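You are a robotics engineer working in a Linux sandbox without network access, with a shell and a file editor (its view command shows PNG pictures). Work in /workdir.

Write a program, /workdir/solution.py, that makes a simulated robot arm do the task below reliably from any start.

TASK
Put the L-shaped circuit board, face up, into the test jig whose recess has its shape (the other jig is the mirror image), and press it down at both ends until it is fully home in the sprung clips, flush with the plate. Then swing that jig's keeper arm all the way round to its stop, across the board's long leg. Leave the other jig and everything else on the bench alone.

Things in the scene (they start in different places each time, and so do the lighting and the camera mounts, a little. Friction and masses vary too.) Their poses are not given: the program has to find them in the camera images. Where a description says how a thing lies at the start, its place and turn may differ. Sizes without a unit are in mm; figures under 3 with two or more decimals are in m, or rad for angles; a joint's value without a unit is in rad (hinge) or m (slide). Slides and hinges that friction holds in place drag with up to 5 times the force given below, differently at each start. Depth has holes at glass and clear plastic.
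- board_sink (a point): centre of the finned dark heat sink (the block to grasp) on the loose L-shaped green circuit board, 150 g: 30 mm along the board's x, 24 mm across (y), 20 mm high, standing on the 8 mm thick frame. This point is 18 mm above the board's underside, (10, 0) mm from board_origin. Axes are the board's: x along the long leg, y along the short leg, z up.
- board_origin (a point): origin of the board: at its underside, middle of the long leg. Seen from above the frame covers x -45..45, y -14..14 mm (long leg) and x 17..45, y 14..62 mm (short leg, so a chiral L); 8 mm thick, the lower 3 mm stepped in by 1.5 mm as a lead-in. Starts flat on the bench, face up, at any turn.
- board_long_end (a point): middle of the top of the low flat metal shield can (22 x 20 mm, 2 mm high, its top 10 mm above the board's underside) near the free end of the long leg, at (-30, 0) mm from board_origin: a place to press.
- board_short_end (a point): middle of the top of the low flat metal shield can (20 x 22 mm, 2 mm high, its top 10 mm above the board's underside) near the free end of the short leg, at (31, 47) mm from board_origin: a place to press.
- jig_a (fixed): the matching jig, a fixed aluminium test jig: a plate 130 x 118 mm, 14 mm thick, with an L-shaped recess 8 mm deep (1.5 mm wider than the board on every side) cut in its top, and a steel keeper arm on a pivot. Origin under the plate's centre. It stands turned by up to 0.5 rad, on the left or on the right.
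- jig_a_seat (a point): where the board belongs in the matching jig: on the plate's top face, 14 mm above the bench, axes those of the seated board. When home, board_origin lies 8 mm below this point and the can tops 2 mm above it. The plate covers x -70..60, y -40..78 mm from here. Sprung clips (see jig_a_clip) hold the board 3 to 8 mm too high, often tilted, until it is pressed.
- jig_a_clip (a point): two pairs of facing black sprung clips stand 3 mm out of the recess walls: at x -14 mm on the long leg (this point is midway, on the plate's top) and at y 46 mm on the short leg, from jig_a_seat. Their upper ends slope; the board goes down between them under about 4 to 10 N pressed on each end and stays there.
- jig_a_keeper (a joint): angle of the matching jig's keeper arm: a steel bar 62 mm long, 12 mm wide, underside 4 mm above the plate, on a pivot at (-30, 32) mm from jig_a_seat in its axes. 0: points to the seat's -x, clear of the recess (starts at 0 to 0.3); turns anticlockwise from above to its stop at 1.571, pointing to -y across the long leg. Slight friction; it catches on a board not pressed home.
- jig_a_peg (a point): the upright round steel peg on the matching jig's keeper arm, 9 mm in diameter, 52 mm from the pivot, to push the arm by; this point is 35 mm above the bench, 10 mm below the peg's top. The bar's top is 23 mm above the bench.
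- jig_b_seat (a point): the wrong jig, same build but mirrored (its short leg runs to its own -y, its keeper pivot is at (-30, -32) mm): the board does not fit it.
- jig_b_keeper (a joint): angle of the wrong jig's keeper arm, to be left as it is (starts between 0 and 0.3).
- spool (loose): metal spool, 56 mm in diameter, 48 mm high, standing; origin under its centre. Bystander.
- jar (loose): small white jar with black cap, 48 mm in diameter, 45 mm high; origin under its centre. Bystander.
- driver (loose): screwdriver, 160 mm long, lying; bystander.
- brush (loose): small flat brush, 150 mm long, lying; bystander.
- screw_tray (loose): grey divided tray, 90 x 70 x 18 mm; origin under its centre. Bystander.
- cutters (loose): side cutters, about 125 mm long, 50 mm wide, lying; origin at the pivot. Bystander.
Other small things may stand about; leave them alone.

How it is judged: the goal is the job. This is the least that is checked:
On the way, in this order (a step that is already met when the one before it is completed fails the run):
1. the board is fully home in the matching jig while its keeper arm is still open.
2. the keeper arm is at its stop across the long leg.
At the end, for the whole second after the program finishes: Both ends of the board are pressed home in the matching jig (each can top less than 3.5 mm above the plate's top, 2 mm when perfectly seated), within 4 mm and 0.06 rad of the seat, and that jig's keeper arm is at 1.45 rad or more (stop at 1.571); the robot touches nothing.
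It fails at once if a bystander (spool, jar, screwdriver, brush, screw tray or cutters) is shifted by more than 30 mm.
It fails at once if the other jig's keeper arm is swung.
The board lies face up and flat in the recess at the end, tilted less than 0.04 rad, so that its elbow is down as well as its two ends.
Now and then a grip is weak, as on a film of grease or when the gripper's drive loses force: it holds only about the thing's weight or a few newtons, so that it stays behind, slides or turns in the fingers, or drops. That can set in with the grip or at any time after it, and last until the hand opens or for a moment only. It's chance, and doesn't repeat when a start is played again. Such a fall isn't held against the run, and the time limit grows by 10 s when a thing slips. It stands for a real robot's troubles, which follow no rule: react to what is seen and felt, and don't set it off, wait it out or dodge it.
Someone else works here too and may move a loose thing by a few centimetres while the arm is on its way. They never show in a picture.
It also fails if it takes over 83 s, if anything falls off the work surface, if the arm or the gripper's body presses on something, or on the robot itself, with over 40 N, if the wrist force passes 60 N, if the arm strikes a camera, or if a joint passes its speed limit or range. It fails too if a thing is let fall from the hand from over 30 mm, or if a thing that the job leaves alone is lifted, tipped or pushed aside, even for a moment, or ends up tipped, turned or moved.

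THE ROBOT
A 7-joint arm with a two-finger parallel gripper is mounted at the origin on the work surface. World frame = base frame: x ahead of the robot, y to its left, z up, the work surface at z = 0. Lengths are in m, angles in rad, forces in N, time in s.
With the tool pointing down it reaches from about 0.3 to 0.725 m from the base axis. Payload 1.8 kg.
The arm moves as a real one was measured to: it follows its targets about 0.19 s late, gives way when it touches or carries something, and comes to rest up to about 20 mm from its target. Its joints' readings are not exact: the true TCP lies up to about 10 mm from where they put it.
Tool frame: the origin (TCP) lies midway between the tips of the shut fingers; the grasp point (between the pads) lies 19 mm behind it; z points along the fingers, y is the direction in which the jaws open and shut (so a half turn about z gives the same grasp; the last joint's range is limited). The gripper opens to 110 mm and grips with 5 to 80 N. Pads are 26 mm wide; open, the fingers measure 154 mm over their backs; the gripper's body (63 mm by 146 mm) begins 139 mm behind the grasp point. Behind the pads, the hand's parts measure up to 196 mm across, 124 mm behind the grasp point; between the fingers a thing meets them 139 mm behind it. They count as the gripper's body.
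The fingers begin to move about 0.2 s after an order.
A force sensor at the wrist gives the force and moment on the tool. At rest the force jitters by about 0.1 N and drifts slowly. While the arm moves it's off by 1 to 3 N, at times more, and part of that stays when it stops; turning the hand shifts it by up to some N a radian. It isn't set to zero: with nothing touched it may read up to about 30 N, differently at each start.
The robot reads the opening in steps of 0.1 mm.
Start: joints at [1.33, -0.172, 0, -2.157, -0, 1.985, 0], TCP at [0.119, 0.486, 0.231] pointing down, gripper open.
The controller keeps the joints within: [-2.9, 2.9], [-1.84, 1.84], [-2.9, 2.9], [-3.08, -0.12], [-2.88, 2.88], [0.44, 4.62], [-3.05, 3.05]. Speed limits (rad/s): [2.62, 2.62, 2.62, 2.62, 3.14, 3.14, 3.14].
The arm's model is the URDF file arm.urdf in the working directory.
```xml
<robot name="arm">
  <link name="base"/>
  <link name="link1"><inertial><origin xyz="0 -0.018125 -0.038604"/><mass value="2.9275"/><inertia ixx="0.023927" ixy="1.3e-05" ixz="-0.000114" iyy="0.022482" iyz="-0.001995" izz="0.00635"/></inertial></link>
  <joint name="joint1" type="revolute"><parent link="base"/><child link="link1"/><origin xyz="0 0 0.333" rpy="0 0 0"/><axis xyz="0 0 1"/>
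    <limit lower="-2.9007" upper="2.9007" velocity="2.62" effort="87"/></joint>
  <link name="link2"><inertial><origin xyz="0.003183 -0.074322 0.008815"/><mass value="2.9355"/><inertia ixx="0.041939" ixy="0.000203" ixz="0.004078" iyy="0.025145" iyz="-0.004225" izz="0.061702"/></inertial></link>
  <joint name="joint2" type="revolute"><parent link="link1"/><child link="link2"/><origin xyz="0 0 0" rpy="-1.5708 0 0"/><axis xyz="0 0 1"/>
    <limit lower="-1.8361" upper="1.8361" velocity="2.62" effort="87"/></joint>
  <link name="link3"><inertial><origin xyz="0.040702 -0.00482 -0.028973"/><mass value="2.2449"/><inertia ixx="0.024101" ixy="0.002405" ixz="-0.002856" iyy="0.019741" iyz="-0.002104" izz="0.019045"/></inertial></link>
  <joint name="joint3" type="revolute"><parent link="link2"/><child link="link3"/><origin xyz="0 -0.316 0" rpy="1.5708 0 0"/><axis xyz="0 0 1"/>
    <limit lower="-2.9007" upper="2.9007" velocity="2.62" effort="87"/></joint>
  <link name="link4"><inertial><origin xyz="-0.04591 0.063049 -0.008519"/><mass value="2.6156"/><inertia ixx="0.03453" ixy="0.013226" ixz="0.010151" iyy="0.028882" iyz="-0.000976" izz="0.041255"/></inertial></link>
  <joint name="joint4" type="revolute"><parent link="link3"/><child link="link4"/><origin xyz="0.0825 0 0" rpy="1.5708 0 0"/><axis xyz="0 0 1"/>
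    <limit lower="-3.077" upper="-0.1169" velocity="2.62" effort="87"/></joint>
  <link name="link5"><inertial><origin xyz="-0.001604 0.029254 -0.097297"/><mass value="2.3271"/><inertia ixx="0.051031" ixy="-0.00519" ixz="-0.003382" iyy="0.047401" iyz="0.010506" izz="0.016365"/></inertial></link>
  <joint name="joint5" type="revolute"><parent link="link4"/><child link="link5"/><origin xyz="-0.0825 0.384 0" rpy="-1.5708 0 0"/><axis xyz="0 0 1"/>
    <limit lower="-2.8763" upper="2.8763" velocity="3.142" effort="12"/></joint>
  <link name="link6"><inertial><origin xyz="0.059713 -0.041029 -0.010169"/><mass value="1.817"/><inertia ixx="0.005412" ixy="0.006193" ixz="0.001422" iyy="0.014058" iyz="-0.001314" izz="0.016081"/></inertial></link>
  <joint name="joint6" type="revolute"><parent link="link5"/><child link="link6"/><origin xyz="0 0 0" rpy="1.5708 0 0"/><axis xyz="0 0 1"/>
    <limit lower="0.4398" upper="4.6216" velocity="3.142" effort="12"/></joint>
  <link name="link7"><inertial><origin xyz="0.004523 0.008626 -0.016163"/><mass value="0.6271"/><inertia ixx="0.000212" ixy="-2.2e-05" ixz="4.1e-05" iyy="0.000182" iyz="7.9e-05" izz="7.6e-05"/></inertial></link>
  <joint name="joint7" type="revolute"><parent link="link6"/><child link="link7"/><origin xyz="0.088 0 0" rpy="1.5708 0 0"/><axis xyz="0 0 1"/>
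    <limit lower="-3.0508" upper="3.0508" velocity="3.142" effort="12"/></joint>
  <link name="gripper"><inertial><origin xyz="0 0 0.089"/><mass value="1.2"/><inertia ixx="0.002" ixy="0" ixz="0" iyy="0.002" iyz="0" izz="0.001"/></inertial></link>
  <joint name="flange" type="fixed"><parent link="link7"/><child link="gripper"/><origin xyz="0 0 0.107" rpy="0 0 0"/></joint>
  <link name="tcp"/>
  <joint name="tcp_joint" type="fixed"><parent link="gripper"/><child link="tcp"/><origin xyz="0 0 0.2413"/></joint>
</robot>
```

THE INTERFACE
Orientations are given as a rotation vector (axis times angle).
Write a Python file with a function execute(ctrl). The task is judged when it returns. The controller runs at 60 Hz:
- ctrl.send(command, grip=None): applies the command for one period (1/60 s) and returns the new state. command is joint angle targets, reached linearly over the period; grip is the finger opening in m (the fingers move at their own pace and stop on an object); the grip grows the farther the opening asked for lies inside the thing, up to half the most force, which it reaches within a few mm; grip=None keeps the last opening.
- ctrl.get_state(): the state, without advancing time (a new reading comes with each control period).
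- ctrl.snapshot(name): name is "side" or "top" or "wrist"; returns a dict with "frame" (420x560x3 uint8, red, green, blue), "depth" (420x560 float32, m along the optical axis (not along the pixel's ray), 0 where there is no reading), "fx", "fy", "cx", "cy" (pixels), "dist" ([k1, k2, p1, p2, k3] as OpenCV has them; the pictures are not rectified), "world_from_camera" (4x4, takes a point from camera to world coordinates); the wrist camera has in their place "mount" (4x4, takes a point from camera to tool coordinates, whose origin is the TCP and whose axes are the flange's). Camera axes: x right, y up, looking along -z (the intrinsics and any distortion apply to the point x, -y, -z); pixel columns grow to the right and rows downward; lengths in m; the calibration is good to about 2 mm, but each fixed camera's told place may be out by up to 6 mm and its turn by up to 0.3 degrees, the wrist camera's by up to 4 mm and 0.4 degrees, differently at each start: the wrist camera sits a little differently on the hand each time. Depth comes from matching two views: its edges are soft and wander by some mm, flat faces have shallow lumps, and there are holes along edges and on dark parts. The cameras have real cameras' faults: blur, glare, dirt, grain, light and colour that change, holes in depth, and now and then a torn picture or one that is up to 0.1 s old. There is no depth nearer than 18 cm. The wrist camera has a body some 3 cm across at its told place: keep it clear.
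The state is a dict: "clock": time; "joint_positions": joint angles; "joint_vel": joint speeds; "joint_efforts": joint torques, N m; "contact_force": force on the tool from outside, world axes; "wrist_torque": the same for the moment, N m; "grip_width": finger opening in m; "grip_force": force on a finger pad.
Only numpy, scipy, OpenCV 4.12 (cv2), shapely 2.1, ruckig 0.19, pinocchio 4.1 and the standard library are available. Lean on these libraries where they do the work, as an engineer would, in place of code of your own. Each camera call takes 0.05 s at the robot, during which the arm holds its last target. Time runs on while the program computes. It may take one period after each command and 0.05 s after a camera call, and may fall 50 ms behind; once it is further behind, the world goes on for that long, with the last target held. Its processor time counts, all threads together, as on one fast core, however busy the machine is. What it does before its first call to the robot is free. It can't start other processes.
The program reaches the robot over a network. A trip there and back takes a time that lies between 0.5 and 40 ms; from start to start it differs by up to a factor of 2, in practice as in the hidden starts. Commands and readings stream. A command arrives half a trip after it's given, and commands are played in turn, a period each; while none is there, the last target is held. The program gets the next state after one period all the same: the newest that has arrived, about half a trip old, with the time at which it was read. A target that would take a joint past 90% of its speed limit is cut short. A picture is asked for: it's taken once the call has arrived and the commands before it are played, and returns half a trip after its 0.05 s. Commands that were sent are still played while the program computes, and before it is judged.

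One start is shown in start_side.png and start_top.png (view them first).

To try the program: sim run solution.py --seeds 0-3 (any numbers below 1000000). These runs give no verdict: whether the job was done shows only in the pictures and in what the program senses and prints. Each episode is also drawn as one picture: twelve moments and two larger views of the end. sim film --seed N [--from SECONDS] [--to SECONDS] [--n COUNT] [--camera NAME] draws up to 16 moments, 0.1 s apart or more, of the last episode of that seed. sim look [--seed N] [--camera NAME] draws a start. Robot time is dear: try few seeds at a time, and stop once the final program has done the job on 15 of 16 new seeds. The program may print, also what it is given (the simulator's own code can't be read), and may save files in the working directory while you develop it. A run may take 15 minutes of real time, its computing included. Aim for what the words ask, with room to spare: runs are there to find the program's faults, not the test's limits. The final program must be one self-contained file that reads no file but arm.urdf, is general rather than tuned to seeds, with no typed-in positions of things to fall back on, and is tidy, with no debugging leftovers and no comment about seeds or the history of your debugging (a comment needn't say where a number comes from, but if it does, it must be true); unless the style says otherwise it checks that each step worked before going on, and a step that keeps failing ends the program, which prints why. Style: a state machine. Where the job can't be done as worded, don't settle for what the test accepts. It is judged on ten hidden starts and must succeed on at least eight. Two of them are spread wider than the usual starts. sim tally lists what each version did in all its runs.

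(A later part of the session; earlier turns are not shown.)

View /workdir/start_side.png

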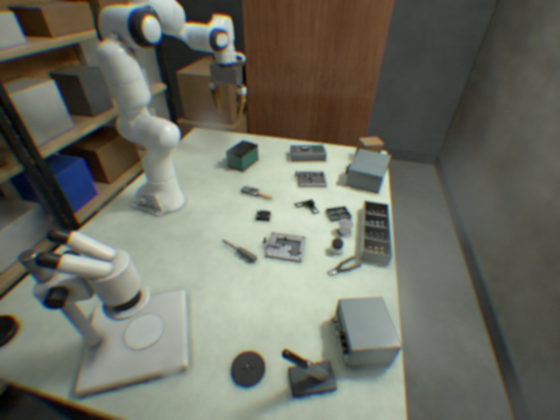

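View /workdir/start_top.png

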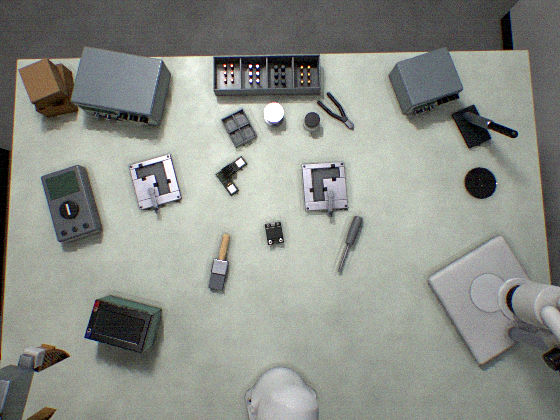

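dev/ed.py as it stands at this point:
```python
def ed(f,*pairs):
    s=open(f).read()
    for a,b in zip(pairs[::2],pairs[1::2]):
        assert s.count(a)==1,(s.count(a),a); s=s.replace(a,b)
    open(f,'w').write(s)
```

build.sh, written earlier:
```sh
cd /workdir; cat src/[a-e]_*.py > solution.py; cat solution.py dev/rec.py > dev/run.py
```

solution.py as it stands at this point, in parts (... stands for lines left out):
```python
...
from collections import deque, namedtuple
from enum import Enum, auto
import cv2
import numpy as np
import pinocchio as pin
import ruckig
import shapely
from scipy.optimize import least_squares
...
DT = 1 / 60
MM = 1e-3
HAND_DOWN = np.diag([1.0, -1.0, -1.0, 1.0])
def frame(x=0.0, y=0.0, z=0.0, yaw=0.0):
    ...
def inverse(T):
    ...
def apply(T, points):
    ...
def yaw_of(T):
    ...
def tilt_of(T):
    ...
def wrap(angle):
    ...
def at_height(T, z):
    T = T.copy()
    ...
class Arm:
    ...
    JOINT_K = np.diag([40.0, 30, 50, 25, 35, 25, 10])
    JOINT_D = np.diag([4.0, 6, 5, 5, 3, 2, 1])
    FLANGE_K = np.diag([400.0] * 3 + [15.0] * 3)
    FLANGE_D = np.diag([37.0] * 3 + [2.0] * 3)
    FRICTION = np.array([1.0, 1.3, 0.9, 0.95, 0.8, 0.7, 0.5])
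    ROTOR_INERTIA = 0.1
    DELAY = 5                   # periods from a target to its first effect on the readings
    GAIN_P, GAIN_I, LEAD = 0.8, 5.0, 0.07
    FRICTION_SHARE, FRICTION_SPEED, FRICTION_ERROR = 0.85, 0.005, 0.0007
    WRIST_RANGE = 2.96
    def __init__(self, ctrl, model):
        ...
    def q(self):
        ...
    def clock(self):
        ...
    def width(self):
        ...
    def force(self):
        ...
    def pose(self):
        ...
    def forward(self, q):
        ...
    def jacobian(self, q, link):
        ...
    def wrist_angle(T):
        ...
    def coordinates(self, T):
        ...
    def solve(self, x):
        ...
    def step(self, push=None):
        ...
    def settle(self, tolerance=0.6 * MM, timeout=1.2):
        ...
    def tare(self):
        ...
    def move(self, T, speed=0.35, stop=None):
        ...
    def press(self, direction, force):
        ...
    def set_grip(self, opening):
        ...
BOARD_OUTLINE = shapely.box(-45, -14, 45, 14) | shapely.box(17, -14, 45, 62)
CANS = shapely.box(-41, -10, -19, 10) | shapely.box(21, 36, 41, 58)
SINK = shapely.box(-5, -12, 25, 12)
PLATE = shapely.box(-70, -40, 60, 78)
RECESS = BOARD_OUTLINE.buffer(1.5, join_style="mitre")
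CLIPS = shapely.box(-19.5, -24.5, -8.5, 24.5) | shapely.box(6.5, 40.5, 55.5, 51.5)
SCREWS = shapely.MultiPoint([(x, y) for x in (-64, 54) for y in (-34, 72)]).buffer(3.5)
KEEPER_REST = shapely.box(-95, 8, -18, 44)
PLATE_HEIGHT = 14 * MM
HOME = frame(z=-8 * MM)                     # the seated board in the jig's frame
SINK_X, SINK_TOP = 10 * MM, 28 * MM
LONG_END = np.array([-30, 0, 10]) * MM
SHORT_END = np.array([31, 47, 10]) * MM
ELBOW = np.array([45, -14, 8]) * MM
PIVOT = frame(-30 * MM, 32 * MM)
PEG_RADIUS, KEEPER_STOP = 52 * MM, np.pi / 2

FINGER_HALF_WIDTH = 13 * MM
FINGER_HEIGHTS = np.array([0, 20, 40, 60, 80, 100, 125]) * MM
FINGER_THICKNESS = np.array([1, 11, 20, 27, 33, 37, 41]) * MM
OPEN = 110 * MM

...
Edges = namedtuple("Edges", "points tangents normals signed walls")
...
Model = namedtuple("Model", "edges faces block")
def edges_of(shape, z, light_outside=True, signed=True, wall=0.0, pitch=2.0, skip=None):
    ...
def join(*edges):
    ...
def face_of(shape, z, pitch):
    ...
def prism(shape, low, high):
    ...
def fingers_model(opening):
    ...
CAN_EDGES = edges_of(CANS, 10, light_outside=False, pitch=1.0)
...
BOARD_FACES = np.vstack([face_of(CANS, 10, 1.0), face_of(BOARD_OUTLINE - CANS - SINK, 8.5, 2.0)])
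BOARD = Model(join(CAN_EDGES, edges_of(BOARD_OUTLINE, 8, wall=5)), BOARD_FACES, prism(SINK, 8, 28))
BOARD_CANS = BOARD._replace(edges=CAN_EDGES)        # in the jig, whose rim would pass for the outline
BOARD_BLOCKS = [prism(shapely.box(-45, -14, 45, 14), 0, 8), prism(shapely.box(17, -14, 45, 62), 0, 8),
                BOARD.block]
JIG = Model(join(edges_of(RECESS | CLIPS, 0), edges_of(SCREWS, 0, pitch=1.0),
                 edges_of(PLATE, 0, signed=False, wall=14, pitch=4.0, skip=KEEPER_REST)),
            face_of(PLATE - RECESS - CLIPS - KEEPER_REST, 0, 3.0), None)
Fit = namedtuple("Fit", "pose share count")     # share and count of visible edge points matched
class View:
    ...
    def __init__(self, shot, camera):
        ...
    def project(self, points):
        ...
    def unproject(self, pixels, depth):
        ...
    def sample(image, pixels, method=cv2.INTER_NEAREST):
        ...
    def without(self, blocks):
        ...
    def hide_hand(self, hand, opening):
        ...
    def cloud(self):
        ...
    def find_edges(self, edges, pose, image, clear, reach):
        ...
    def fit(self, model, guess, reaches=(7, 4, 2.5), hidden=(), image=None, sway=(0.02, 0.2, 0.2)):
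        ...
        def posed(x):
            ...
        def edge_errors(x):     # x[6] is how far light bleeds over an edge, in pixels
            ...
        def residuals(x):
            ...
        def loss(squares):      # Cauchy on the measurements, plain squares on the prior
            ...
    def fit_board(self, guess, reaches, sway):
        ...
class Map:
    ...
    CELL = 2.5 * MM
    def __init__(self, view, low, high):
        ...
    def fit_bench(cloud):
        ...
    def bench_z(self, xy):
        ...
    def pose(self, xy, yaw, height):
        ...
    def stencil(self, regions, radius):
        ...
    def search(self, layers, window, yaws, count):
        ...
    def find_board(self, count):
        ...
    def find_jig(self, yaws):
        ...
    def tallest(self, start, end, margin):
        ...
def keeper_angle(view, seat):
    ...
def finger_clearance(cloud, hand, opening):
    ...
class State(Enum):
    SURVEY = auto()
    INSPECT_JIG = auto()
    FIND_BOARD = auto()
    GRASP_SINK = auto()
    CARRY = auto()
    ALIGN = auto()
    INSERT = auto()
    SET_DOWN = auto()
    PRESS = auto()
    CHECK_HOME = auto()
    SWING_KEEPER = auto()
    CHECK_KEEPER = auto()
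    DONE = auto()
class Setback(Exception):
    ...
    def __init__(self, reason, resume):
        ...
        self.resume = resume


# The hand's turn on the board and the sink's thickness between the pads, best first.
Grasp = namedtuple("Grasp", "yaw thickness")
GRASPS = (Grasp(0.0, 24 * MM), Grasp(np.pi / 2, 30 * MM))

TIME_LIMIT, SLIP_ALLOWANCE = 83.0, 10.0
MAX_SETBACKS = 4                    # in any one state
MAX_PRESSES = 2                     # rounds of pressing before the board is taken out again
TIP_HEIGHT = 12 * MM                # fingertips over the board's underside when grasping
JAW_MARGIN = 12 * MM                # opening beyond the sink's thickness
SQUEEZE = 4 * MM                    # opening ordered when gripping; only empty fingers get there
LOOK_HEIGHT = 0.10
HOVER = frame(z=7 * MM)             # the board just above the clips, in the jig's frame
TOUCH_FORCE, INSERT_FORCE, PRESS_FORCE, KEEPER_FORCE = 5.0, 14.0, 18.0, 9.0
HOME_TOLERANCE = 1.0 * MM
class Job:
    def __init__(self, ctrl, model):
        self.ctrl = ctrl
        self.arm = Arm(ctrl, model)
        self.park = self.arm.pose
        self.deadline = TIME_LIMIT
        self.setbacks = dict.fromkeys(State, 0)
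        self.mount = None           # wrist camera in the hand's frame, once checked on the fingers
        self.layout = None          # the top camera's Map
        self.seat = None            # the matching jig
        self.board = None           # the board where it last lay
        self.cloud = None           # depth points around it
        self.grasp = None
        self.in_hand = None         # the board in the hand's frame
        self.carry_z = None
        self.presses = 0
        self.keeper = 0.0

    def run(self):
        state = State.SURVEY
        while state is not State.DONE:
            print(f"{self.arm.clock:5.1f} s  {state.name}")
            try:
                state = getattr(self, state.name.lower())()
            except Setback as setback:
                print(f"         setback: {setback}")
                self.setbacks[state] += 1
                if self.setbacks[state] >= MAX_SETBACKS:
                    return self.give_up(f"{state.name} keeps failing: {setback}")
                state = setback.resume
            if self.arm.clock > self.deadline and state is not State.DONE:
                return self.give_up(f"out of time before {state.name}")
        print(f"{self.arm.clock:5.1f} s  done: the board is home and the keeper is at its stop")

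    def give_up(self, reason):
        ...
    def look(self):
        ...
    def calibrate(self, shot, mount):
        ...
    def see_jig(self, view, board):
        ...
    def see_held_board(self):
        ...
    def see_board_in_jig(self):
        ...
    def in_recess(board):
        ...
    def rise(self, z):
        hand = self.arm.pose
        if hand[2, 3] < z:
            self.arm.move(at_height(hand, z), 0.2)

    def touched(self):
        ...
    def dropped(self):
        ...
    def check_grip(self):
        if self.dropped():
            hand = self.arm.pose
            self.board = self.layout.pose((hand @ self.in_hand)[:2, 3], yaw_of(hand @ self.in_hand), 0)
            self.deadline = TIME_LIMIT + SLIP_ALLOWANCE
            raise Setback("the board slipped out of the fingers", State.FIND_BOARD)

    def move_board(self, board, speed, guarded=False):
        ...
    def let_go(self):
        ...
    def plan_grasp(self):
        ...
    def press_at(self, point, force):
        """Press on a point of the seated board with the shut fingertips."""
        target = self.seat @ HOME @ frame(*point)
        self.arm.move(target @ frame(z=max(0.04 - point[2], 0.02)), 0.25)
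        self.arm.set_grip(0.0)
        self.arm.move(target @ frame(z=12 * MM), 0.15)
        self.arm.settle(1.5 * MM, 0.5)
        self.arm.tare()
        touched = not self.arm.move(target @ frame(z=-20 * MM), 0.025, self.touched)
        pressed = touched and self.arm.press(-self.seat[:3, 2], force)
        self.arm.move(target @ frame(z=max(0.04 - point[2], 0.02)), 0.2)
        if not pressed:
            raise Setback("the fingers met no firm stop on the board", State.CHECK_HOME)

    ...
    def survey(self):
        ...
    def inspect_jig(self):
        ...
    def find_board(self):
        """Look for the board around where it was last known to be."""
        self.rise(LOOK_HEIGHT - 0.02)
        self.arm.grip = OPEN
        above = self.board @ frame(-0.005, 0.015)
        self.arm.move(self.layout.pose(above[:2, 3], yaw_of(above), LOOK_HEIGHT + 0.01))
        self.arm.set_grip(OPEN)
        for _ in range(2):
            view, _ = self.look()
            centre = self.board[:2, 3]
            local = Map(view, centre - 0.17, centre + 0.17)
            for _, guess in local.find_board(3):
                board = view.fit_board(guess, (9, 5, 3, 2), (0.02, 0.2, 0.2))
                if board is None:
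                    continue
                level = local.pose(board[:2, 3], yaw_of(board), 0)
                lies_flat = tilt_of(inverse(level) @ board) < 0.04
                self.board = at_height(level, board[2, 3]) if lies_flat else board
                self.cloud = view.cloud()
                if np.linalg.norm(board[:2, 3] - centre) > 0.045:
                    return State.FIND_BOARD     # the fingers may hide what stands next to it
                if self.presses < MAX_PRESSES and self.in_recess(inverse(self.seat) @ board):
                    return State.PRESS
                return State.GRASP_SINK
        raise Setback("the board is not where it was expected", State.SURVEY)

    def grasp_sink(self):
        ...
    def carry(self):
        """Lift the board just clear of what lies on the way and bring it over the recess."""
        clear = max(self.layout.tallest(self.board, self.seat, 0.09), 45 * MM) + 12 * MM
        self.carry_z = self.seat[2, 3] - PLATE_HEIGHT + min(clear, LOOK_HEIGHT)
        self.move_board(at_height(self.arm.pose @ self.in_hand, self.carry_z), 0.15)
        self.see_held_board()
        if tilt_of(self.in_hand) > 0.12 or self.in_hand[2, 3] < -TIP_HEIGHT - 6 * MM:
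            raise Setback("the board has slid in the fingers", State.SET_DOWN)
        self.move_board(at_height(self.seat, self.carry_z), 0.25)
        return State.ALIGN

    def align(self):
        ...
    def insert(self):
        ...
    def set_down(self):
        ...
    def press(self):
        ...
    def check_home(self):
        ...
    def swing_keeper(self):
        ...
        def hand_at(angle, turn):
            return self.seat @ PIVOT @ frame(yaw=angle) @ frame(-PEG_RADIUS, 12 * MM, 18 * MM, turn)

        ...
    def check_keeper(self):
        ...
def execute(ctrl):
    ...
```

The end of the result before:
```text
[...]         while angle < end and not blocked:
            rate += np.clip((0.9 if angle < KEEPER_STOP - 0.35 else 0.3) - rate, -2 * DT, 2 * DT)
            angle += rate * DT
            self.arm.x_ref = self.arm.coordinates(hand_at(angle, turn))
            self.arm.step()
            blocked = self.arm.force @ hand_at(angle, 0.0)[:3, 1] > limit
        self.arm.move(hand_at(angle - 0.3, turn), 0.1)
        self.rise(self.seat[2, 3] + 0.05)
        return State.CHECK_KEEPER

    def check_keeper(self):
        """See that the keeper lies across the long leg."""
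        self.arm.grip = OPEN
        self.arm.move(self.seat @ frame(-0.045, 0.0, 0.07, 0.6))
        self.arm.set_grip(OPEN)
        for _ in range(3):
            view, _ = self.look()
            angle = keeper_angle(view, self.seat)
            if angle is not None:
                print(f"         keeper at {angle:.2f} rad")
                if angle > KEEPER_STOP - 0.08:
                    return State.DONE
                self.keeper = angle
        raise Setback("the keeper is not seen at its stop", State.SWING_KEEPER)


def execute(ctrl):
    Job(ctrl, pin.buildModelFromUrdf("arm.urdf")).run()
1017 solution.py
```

```bash
cd /workdir; python - <<'E'
import sys;sys.path.insert(0,'dev');from ed import ed
ed('src/e_job.py',"TIME_LIMIT, SLIP_ALLOWANCE = 83.0, 10.0\n","","        self.deadline = TIME_LIMIT\n","",
'''            if self.arm.clock > self.deadline and state is not State.DONE:
                return self.give_up(f"out of time before {state.name}")
''','',
'''            hand = self.arm.pose
            self.board = self.layout.pose((hand @ self.in_hand)[:2, 3], yaw_of(hand @ self.in_hand), 0)
            self.deadline = TIME_LIMIT + SLIP_ALLOWANCE
''','''            board = self.arm.pose @ self.in_hand
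            self.board = self.layout.pose(board[:2, 3], yaw_of(board), 0)
''',"                    return State.FIND_BOARD     # the fingers may hide what stands next to it\n",
'''                    raise Setback("the board is too far off to see all round it", State.FIND_BOARD)
''',
'''        self.arm.move(target @ frame(z=max(0.04 - point[2], 0.02)), 0.25)
''','''        above = target @ frame(z=max(SINK_TOP + 12 * MM - point[2], 20 * MM))
        self.arm.move(above, 0.25)
''',"self.arm.move(target @ frame(z=max(0.04 - point[2], 0.02)), 0.2)","self.arm.move(above, 0.2)",
"self.seat, 0.09), 45 * MM)","self.seat, 0.09), PEG_TOP)")
ed('src/c_parts.py',"PEG_RADIUS, KEEPER_STOP = 52 * MM, np.pi / 2","PEG_REACH, PEG_TOP, KEEPER_STOP = 52 * MM, 45 * MM, np.pi / 2")
ed('src/e_job.py',"-PEG_RADIUS","-PEG_REACH")
E
sh dev/build.sh; sim run solution.py --seeds 100-105 | grep -Ev '^ +[0-9.]+ s  [A-Z_]+$'
```

```text
seed 100: ran (42.92 s, 2.2 s of it while the program computed)
  peaks (forces smoothed over 0.04 s; joint_speed as a share of its limit): {'wrist_N': 20.08, 'joint_speed': 0.43}
  printed:
             long end, short end and elbow above home (mm): [-0.2 -0.  -0.3]
             keeper at 1.62 rad
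     41.5 s  done: the board is home and the keeper is at its stop
seed 101: ran (43.1 s, 2.11 s of it while the program computed)
  peaks (forces smoothed over 0.04 s; joint_speed as a share of its limit): {'wrist_N': 20.1, 'joint_speed': 0.57}
  printed:
             long end, short end and elbow above home (mm): [ 0.   0.1 -0.3]
             keeper at 1.61 rad
     41.7 s  done: the board is home and the keeper is at its stop
seed 102: ran (42.47 s, 2.41 s of it while the program computed)
  peaks (forces smoothed over 0.04 s; joint_speed as a share of its limit): {'wrist_N': 20.31, 'joint_speed': 0.43}; upsets: ['board was moved 26 mm at 5.5 s']
  printed:
             long end, short end and elbow above home (mm): [-0.  -0.  -0.6]
             keeper at 1.60 rad
     41.1 s  done: the board is home and the keeper is at its stop
seed 103: ran (42.45 s, 2.35 s of it while the program computed)
  peaks (forces smoothed over 0.04 s; joint_speed as a share of its limit): {'wrist_N': 20.25, 'joint_speed': 0.58}; upsets: ['board was moved 18 mm at 3.7 s']
  printed:
             long end, short end and elbow above home (mm): [-0.1  0.1 -0.1]
             keeper at 1.60 rad
     41.1 s  done: the board is home and the keeper is at its stop
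seed 104: ran (44.15 s, 2.17 s of it while the program computed)
  peaks (forces smoothed over 0.04 s; joint_speed as a share of its limit): {'wrist_N': 20.12, 'joint_speed': 0.67}
  printed:
             long end, short end and elbow above home (mm): [ 0.  -0.2 -0.2]
             keeper at 1.60 rad
     42.8 s  done: the board is home and the keeper is at its stop
seed 105: ran (43.17 s, 2.02 s of it while the program computed)
  peaks (forces smoothed over 0.04 s; joint_speed as a share of its limit): {'wrist_N': 20.3, 'joint_speed': 0.43}; upsets: ['board was moved 29 mm at 6.5 s']
  printed:
             long end, short end and elbow above home (mm): [-0.1 -0.2 -0.3]
             keeper at 1.61 rad
     41.8 s  done: the board is home and the keeper is at its stop
seed 100 drawn, picture: /workdir/pics/film_22_100.png
seed 101 drawn, picture: /workdir/pics/film_22_101.png
seed 102 drawn, picture: /workdir/pics/film_22_102.png
seed 103 drawn, picture: /workdir/pics/film_22_103.png
seed 104 drawn, picture: /workdir/pics/film_22_104.png
seed 105 drawn, picture: /workdir/pics/film_22_105.png
6 run
```

```bash
cd /workdir; sim run solution.py --seeds 106-110 | grep -Ev '^ +[0-9.]+ s  [A-Z_]+$'
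```

```text
seed 106: ran (42.29 s, 2.04 s of it while the program computed)
  peaks (forces smoothed over 0.04 s; joint_speed as a share of its limit): {'wrist_N': 20.07, 'joint_speed': 0.55}
  printed:
             long end, short end and elbow above home (mm): [-0.1 -0.1 -0.2]
             keeper at 1.59 rad
     40.9 s  done: the board is home and the keeper is at its stop
seed 107: ran (41.74 s, 1.98 s of it while the program computed)
  peaks (forces smoothed over 0.04 s; joint_speed as a share of its limit): {'wrist_N': 20.05, 'joint_speed': 0.44}
  printed:
             long end, short end and elbow above home (mm): [-0.1 -0.2 -0.6]
             keeper at 1.61 rad
     40.4 s  done: the board is home and the keeper is at its stop
seed 108: ran (42.89 s, 2.14 s of it while the program computed)
  peaks (forces smoothed over 0.04 s; joint_speed as a share of its limit): {'wrist_N': 20.07, 'joint_speed': 0.44}; upsets: ['board was moved 27 mm at 3.2 s']
  printed:
             long end, short end and elbow above home (mm): [-0.1  0.1 -0.3]
             keeper at 1.61 rad
     41.5 s  done: the board is home and the keeper is at its stop
seed 109: ran (44.87 s, 1.96 s of it while the program computed)
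  peaks (forces smoothed over 0.04 s; joint_speed as a share of its limit): {'wrist_N': 20.17, 'joint_speed': 0.59}
  printed:
             long end, short end and elbow above home (mm): [-0.3 -0.2 -0.2]
             keeper at 1.61 rad
     43.5 s  done: the board is home and the keeper is at its stop
seed 110: ran (43.65 s, 2.21 s of it while the program computed)
  peaks (forces smoothed over 0.04 s; joint_speed as a share of its limit): {'wrist_N': 20.31, 'joint_speed': 0.57}
  printed:
             long end, short end and elbow above home (mm): [-0.  -0.2 -0. ]
             keeper at 1.59 rad
     42.3 s  done: the board is home and the keeper is at its stop
seed 106 drawn, picture: /workdir/pics/film_27_106.png
seed 107 drawn, picture: /workdir/pics/film_27_107.png
seed 108 drawn, picture: /workdir/pics/film_27_108.png
seed 109 drawn, picture: /workdir/pics/film_27_109.png
seed 110 drawn, picture: /workdir/pics/film_27_110.png
5 run
```

```bash
cd /workdir; sim run solution.py --seeds 111-115 | grep -Ev '^ +[0-9.]+ s  [A-Z_]+$'; sim tally; python - <<'E'
import cv2,glob,numpy as np
F=[glob.glob(f'pics/film_*_{s}.png')[0] for s in range(100,116)]
W=[];T=[]
for s,f in zip(range(100,116),F):
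    im=cv2.imread(f)[675:]
    w=cv2.resize(im[30:330,150:450],(440,440),interpolation=cv2.INTER_CUBIC);w=(255*(w/255)**.7).astype('u1');cv2.putText(w,str(s),(5,25),0,.8,(0,0,255),2);W.append(w);T.append(cv2.resize(im[50:350,650:1150],(480,288)))
for n,I in(('a',W),('b',T)): cv2.imwrite(f'data/{n}.png',np.vstack([np.hstack(I[i:i+4]) for i in range(0,16,4)]))
E
```

View /workdir/data/a.png

View /workdir/data/b.png

```text
seed 111: ran (42.15 s, 2.06 s of it while the program computed)
  peaks (forces smoothed over 0.04 s; joint_speed as a share of its limit): {'wrist_N': 19.94, 'joint_speed': 0.45}
  printed:
             long end, short end and elbow above home (mm): [ 0.1  0.  -0.1]
             keeper at 1.59 rad
     40.8 s  done: the board is home and the keeper is at its stop
seed 112: ran (41.77 s, 2.05 s of it while the program computed)
  peaks (forces smoothed over 0.04 s; joint_speed as a share of its limit): {'wrist_N': 20.04, 'joint_speed': 0.55}
  printed:
             long end, short end and elbow above home (mm): [-0.1 -0.3 -0.3]
             keeper at 1.60 rad
     40.4 s  done: the board is home and the keeper is at its stop
seed 113: ran (43.56 s, 2.06 s of it while the program computed)
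  peaks (forces smoothed over 0.04 s; joint_speed as a share of its limit): {'wrist_N': 20.61, 'joint_speed': 0.49}
  printed:
             long end, short end and elbow above home (mm): [ 0.   0.2 -0.4]
             keeper at 1.61 rad
     42.2 s  done: the board is home and the keeper is at its stop
seed 114: ran (43.91 s, 2.11 s of it while the program computed)
  peaks (forces smoothed over 0.04 s; joint_speed as a share of its limit): {'wrist_N': 20.21, 'joint_speed': 0.56}
  printed:
             long end, short end and elbow above home (mm): [ 0.1  0.  -0. ]
             keeper at 1.59 rad
     42.5 s  done: the board is home and the keeper is at its stop
seed 115: ran (44.61 s, 2.2 s of it while the program computed)
  peaks (forces smoothed over 0.04 s; joint_speed as a share of its limit): {'wrist_N': 19.95, 'joint_speed': 0.55}
  printed:
             long end, short end and elbow above home (mm): [ 0.1 -0.1  0. ]
             keeper at 1.59 rad
     43.2 s  done: the board is home and the keeper is at its stop
seed 111 drawn, picture: /workdir/pics/film_32_111.png
seed 112 drawn, picture: /workdir/pics/film_32_112.png
seed 113 drawn, picture: /workdir/pics/film_32_113.png
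seed 114 drawn, picture: /workdir/pics/film_32_114.png
seed 115 drawn, picture: /workdir/pics/film_32_115.png
5 run
version 1, dev/probe0.py: 1 runs, on seeds 0; peak wrist force 0 N, highest fall 0 mm, largest shift of a thing to be left alone 0 mm
version 2, dev/probe1.py: 1 runs, on seeds 0; peak wrist force 1 N, highest fall 0 mm, largest shift of a thing to be left alone 0 mm
version 3, dev/run.py: 1 runs, on seeds 0; peak wrist force 20 N, highest fall 0 mm, largest shift of a thing to be left alone 0 mm
version 4, dev/run.py: 4 runs, on seeds 1-4; peak wrist force 20 N, highest fall 0 mm, largest shift of a thing to be left alone 0 mm
version 5, dev/run.py: 6 runs, on seeds 1,5-9; peak wrist force 20 N, highest fall 0 mm, largest shift of a thing to be left alone 0 mm
version 6, dev/drop.py: 1 runs, on seeds 10; peak wrist force 20 N, highest fall 29 mm, largest shift of a thing to be left alone 0 mm
version 7, dev/drop.py: 1 runs, on seeds 11; peak wrist force 20 N, highest fall 35 mm, largest shift of a thing to be left alone 0 mm
version 8, dev/drop.py: 1 runs, on seeds 12; peak wrist force 20 N, highest fall 23 mm, largest shift of a thing to be left alone 0 mm
version 9, solution.py as it stands: 16 runs, on seeds 100-115; peak wrist force 21 N, highest fall 0 mm, largest shift of a thing to be left alone 0 mm
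```

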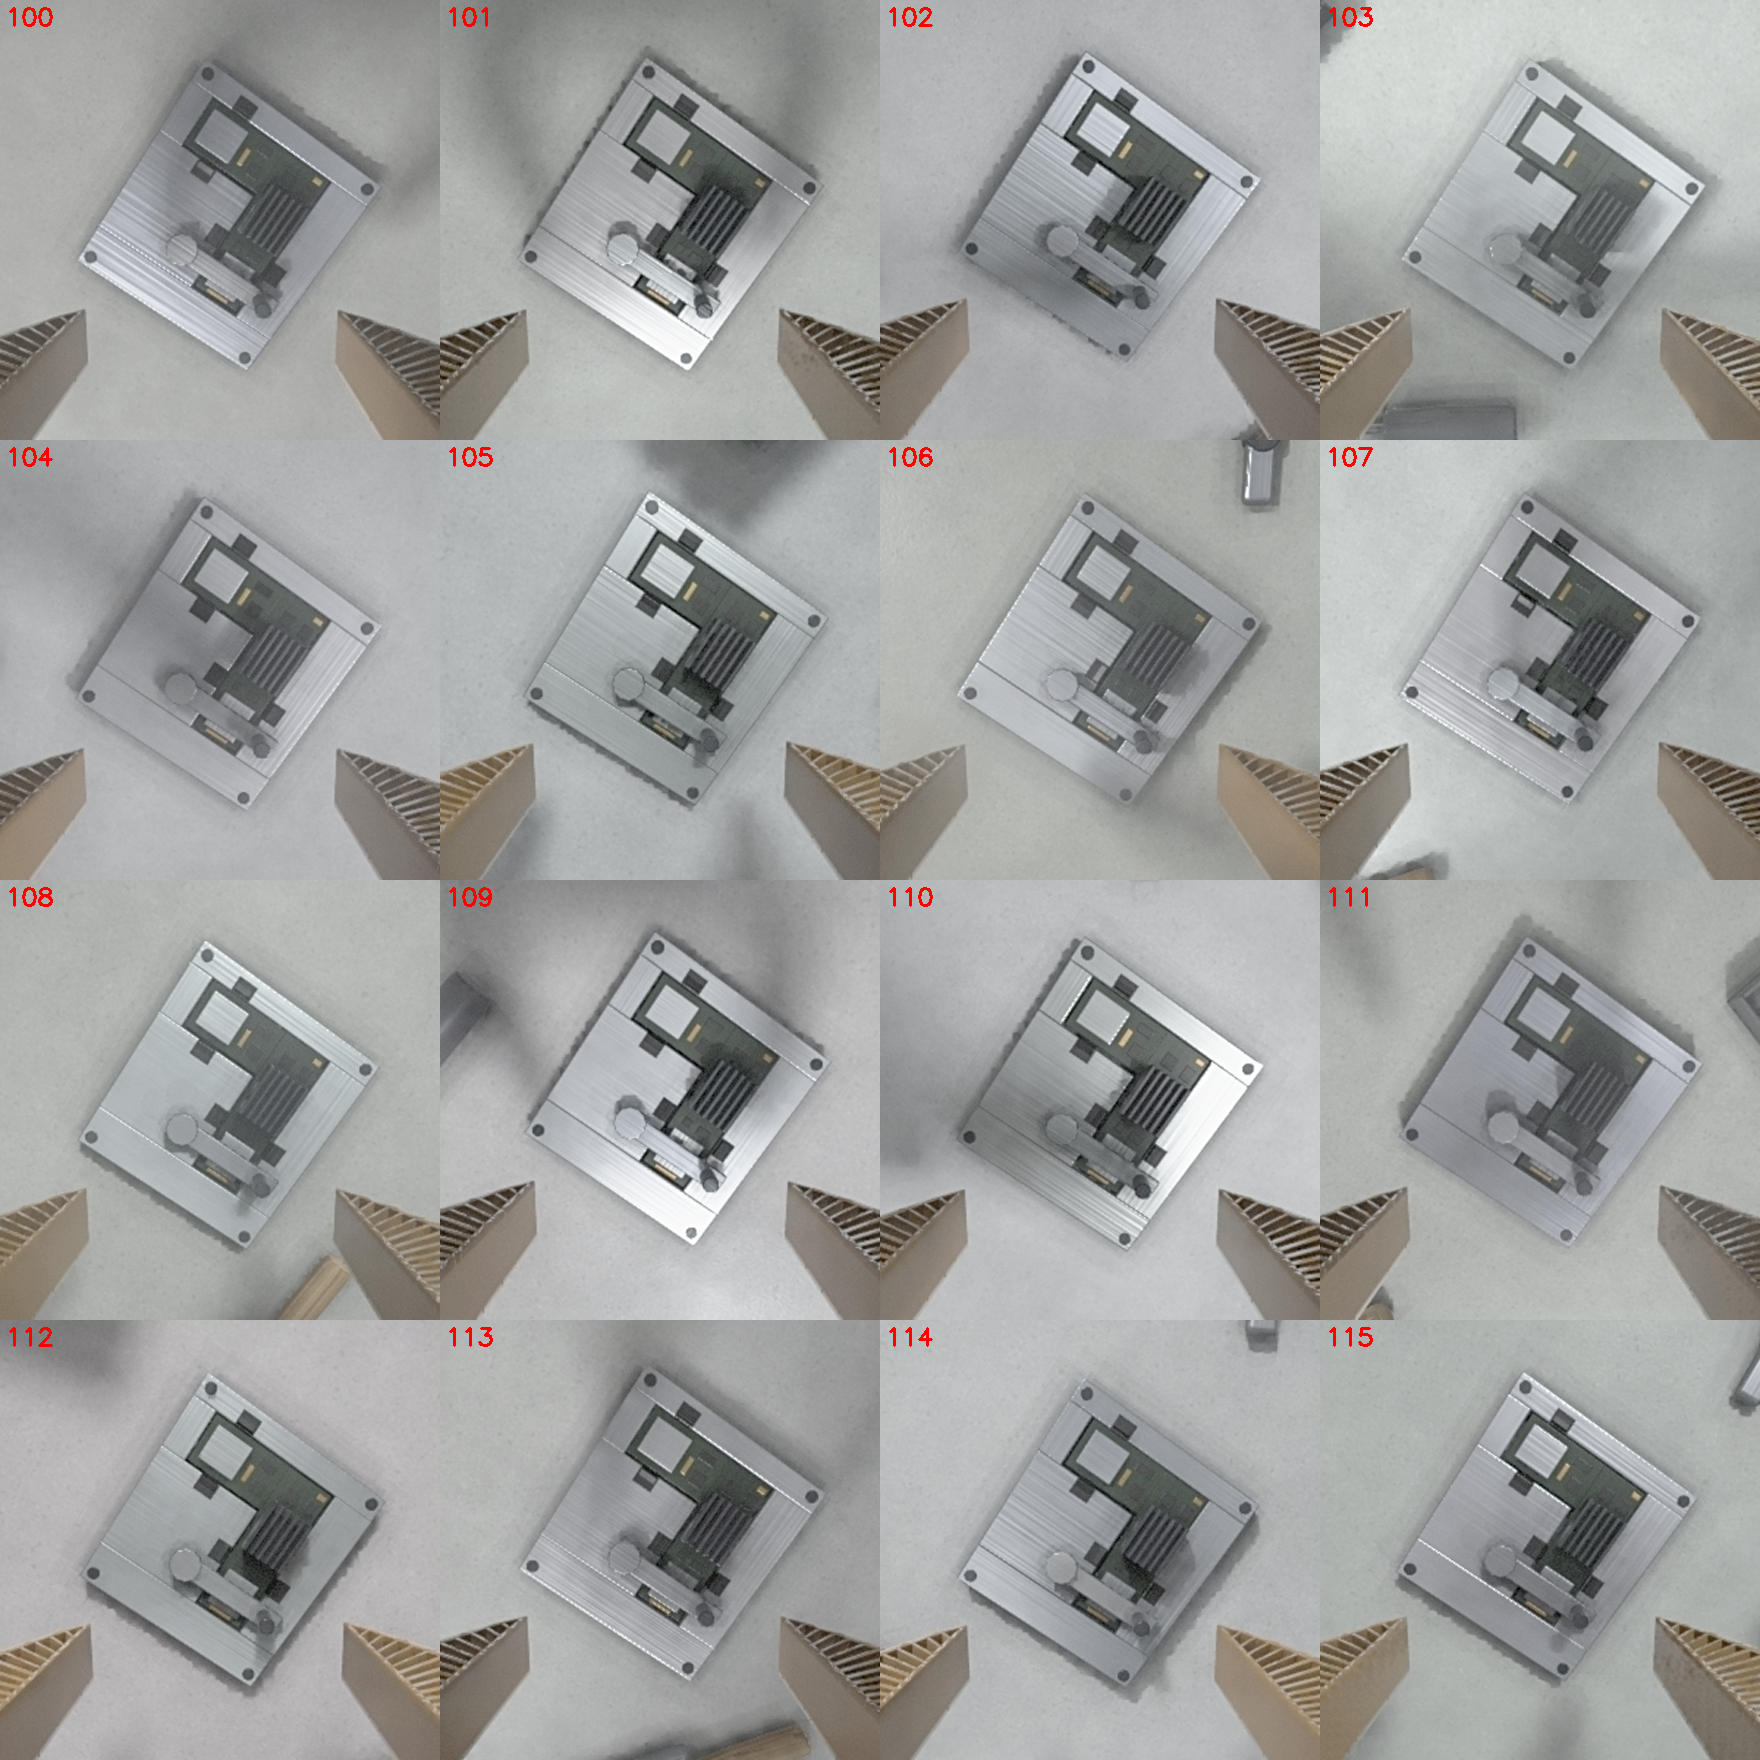

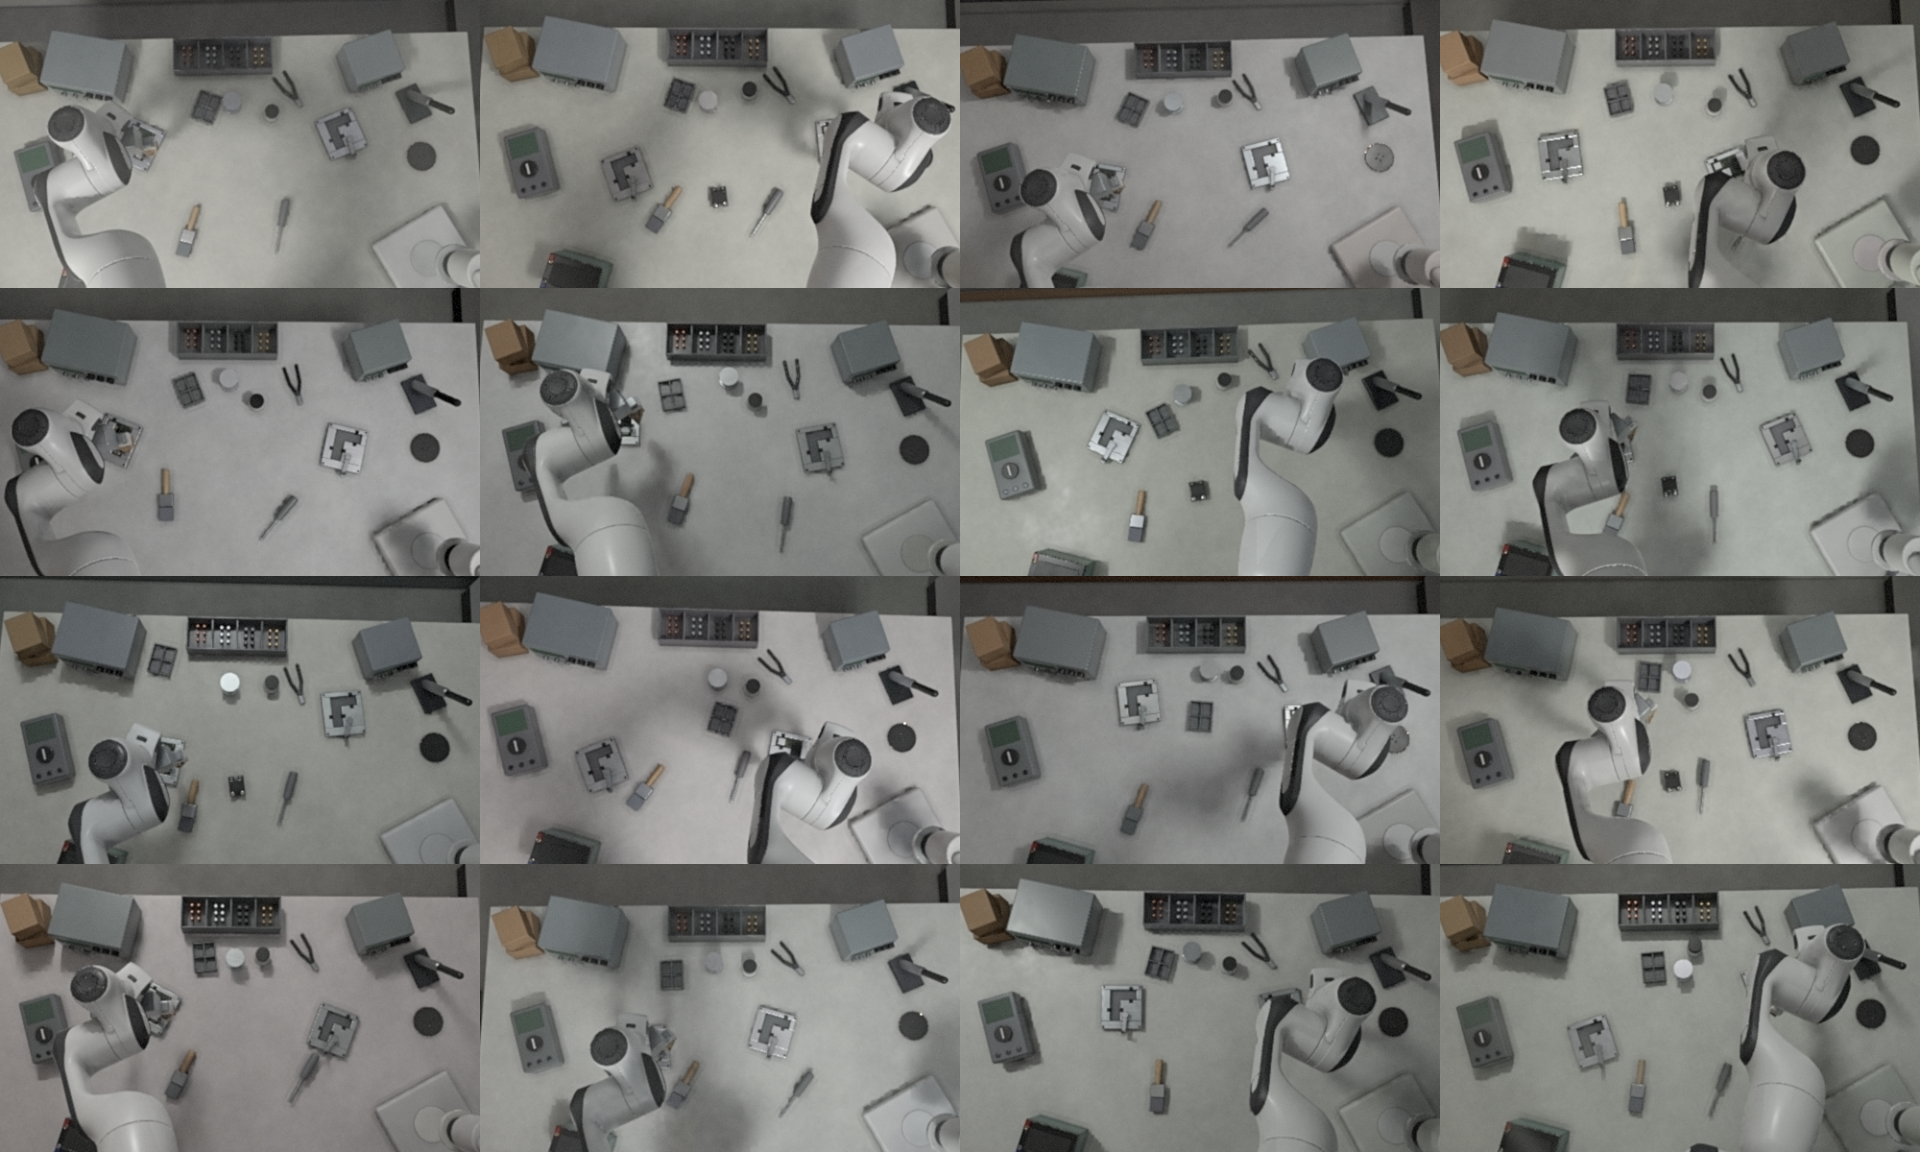

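```bash
cd /workdir; grep -nE "seed|debug|pickle|open\(|TODO" solution.py; grep -nE "^(import|from)|urdf" solution.py; python -m py_compile solution.py && echo ok; rm -rf __pycache__; sim tally | tail -1
```

```text
7:from collections import deque, namedtuple
8:from enum import Enum, auto
10:import cv2
11:import numpy as np
12:import pinocchio as pin
13:import ruckig
14:import shapely
15:from scipy.optimize import least_squares
1013:    Job(ctrl, pin.buildModelFromUrdf("arm.urdf")).run()
ok
version 9, solution.py as it stands: 16 runs, on seeds 100-115; peak wrist force 21 N, highest fall 0 mm, largest shift of a thing to be left alone 0 mm
```

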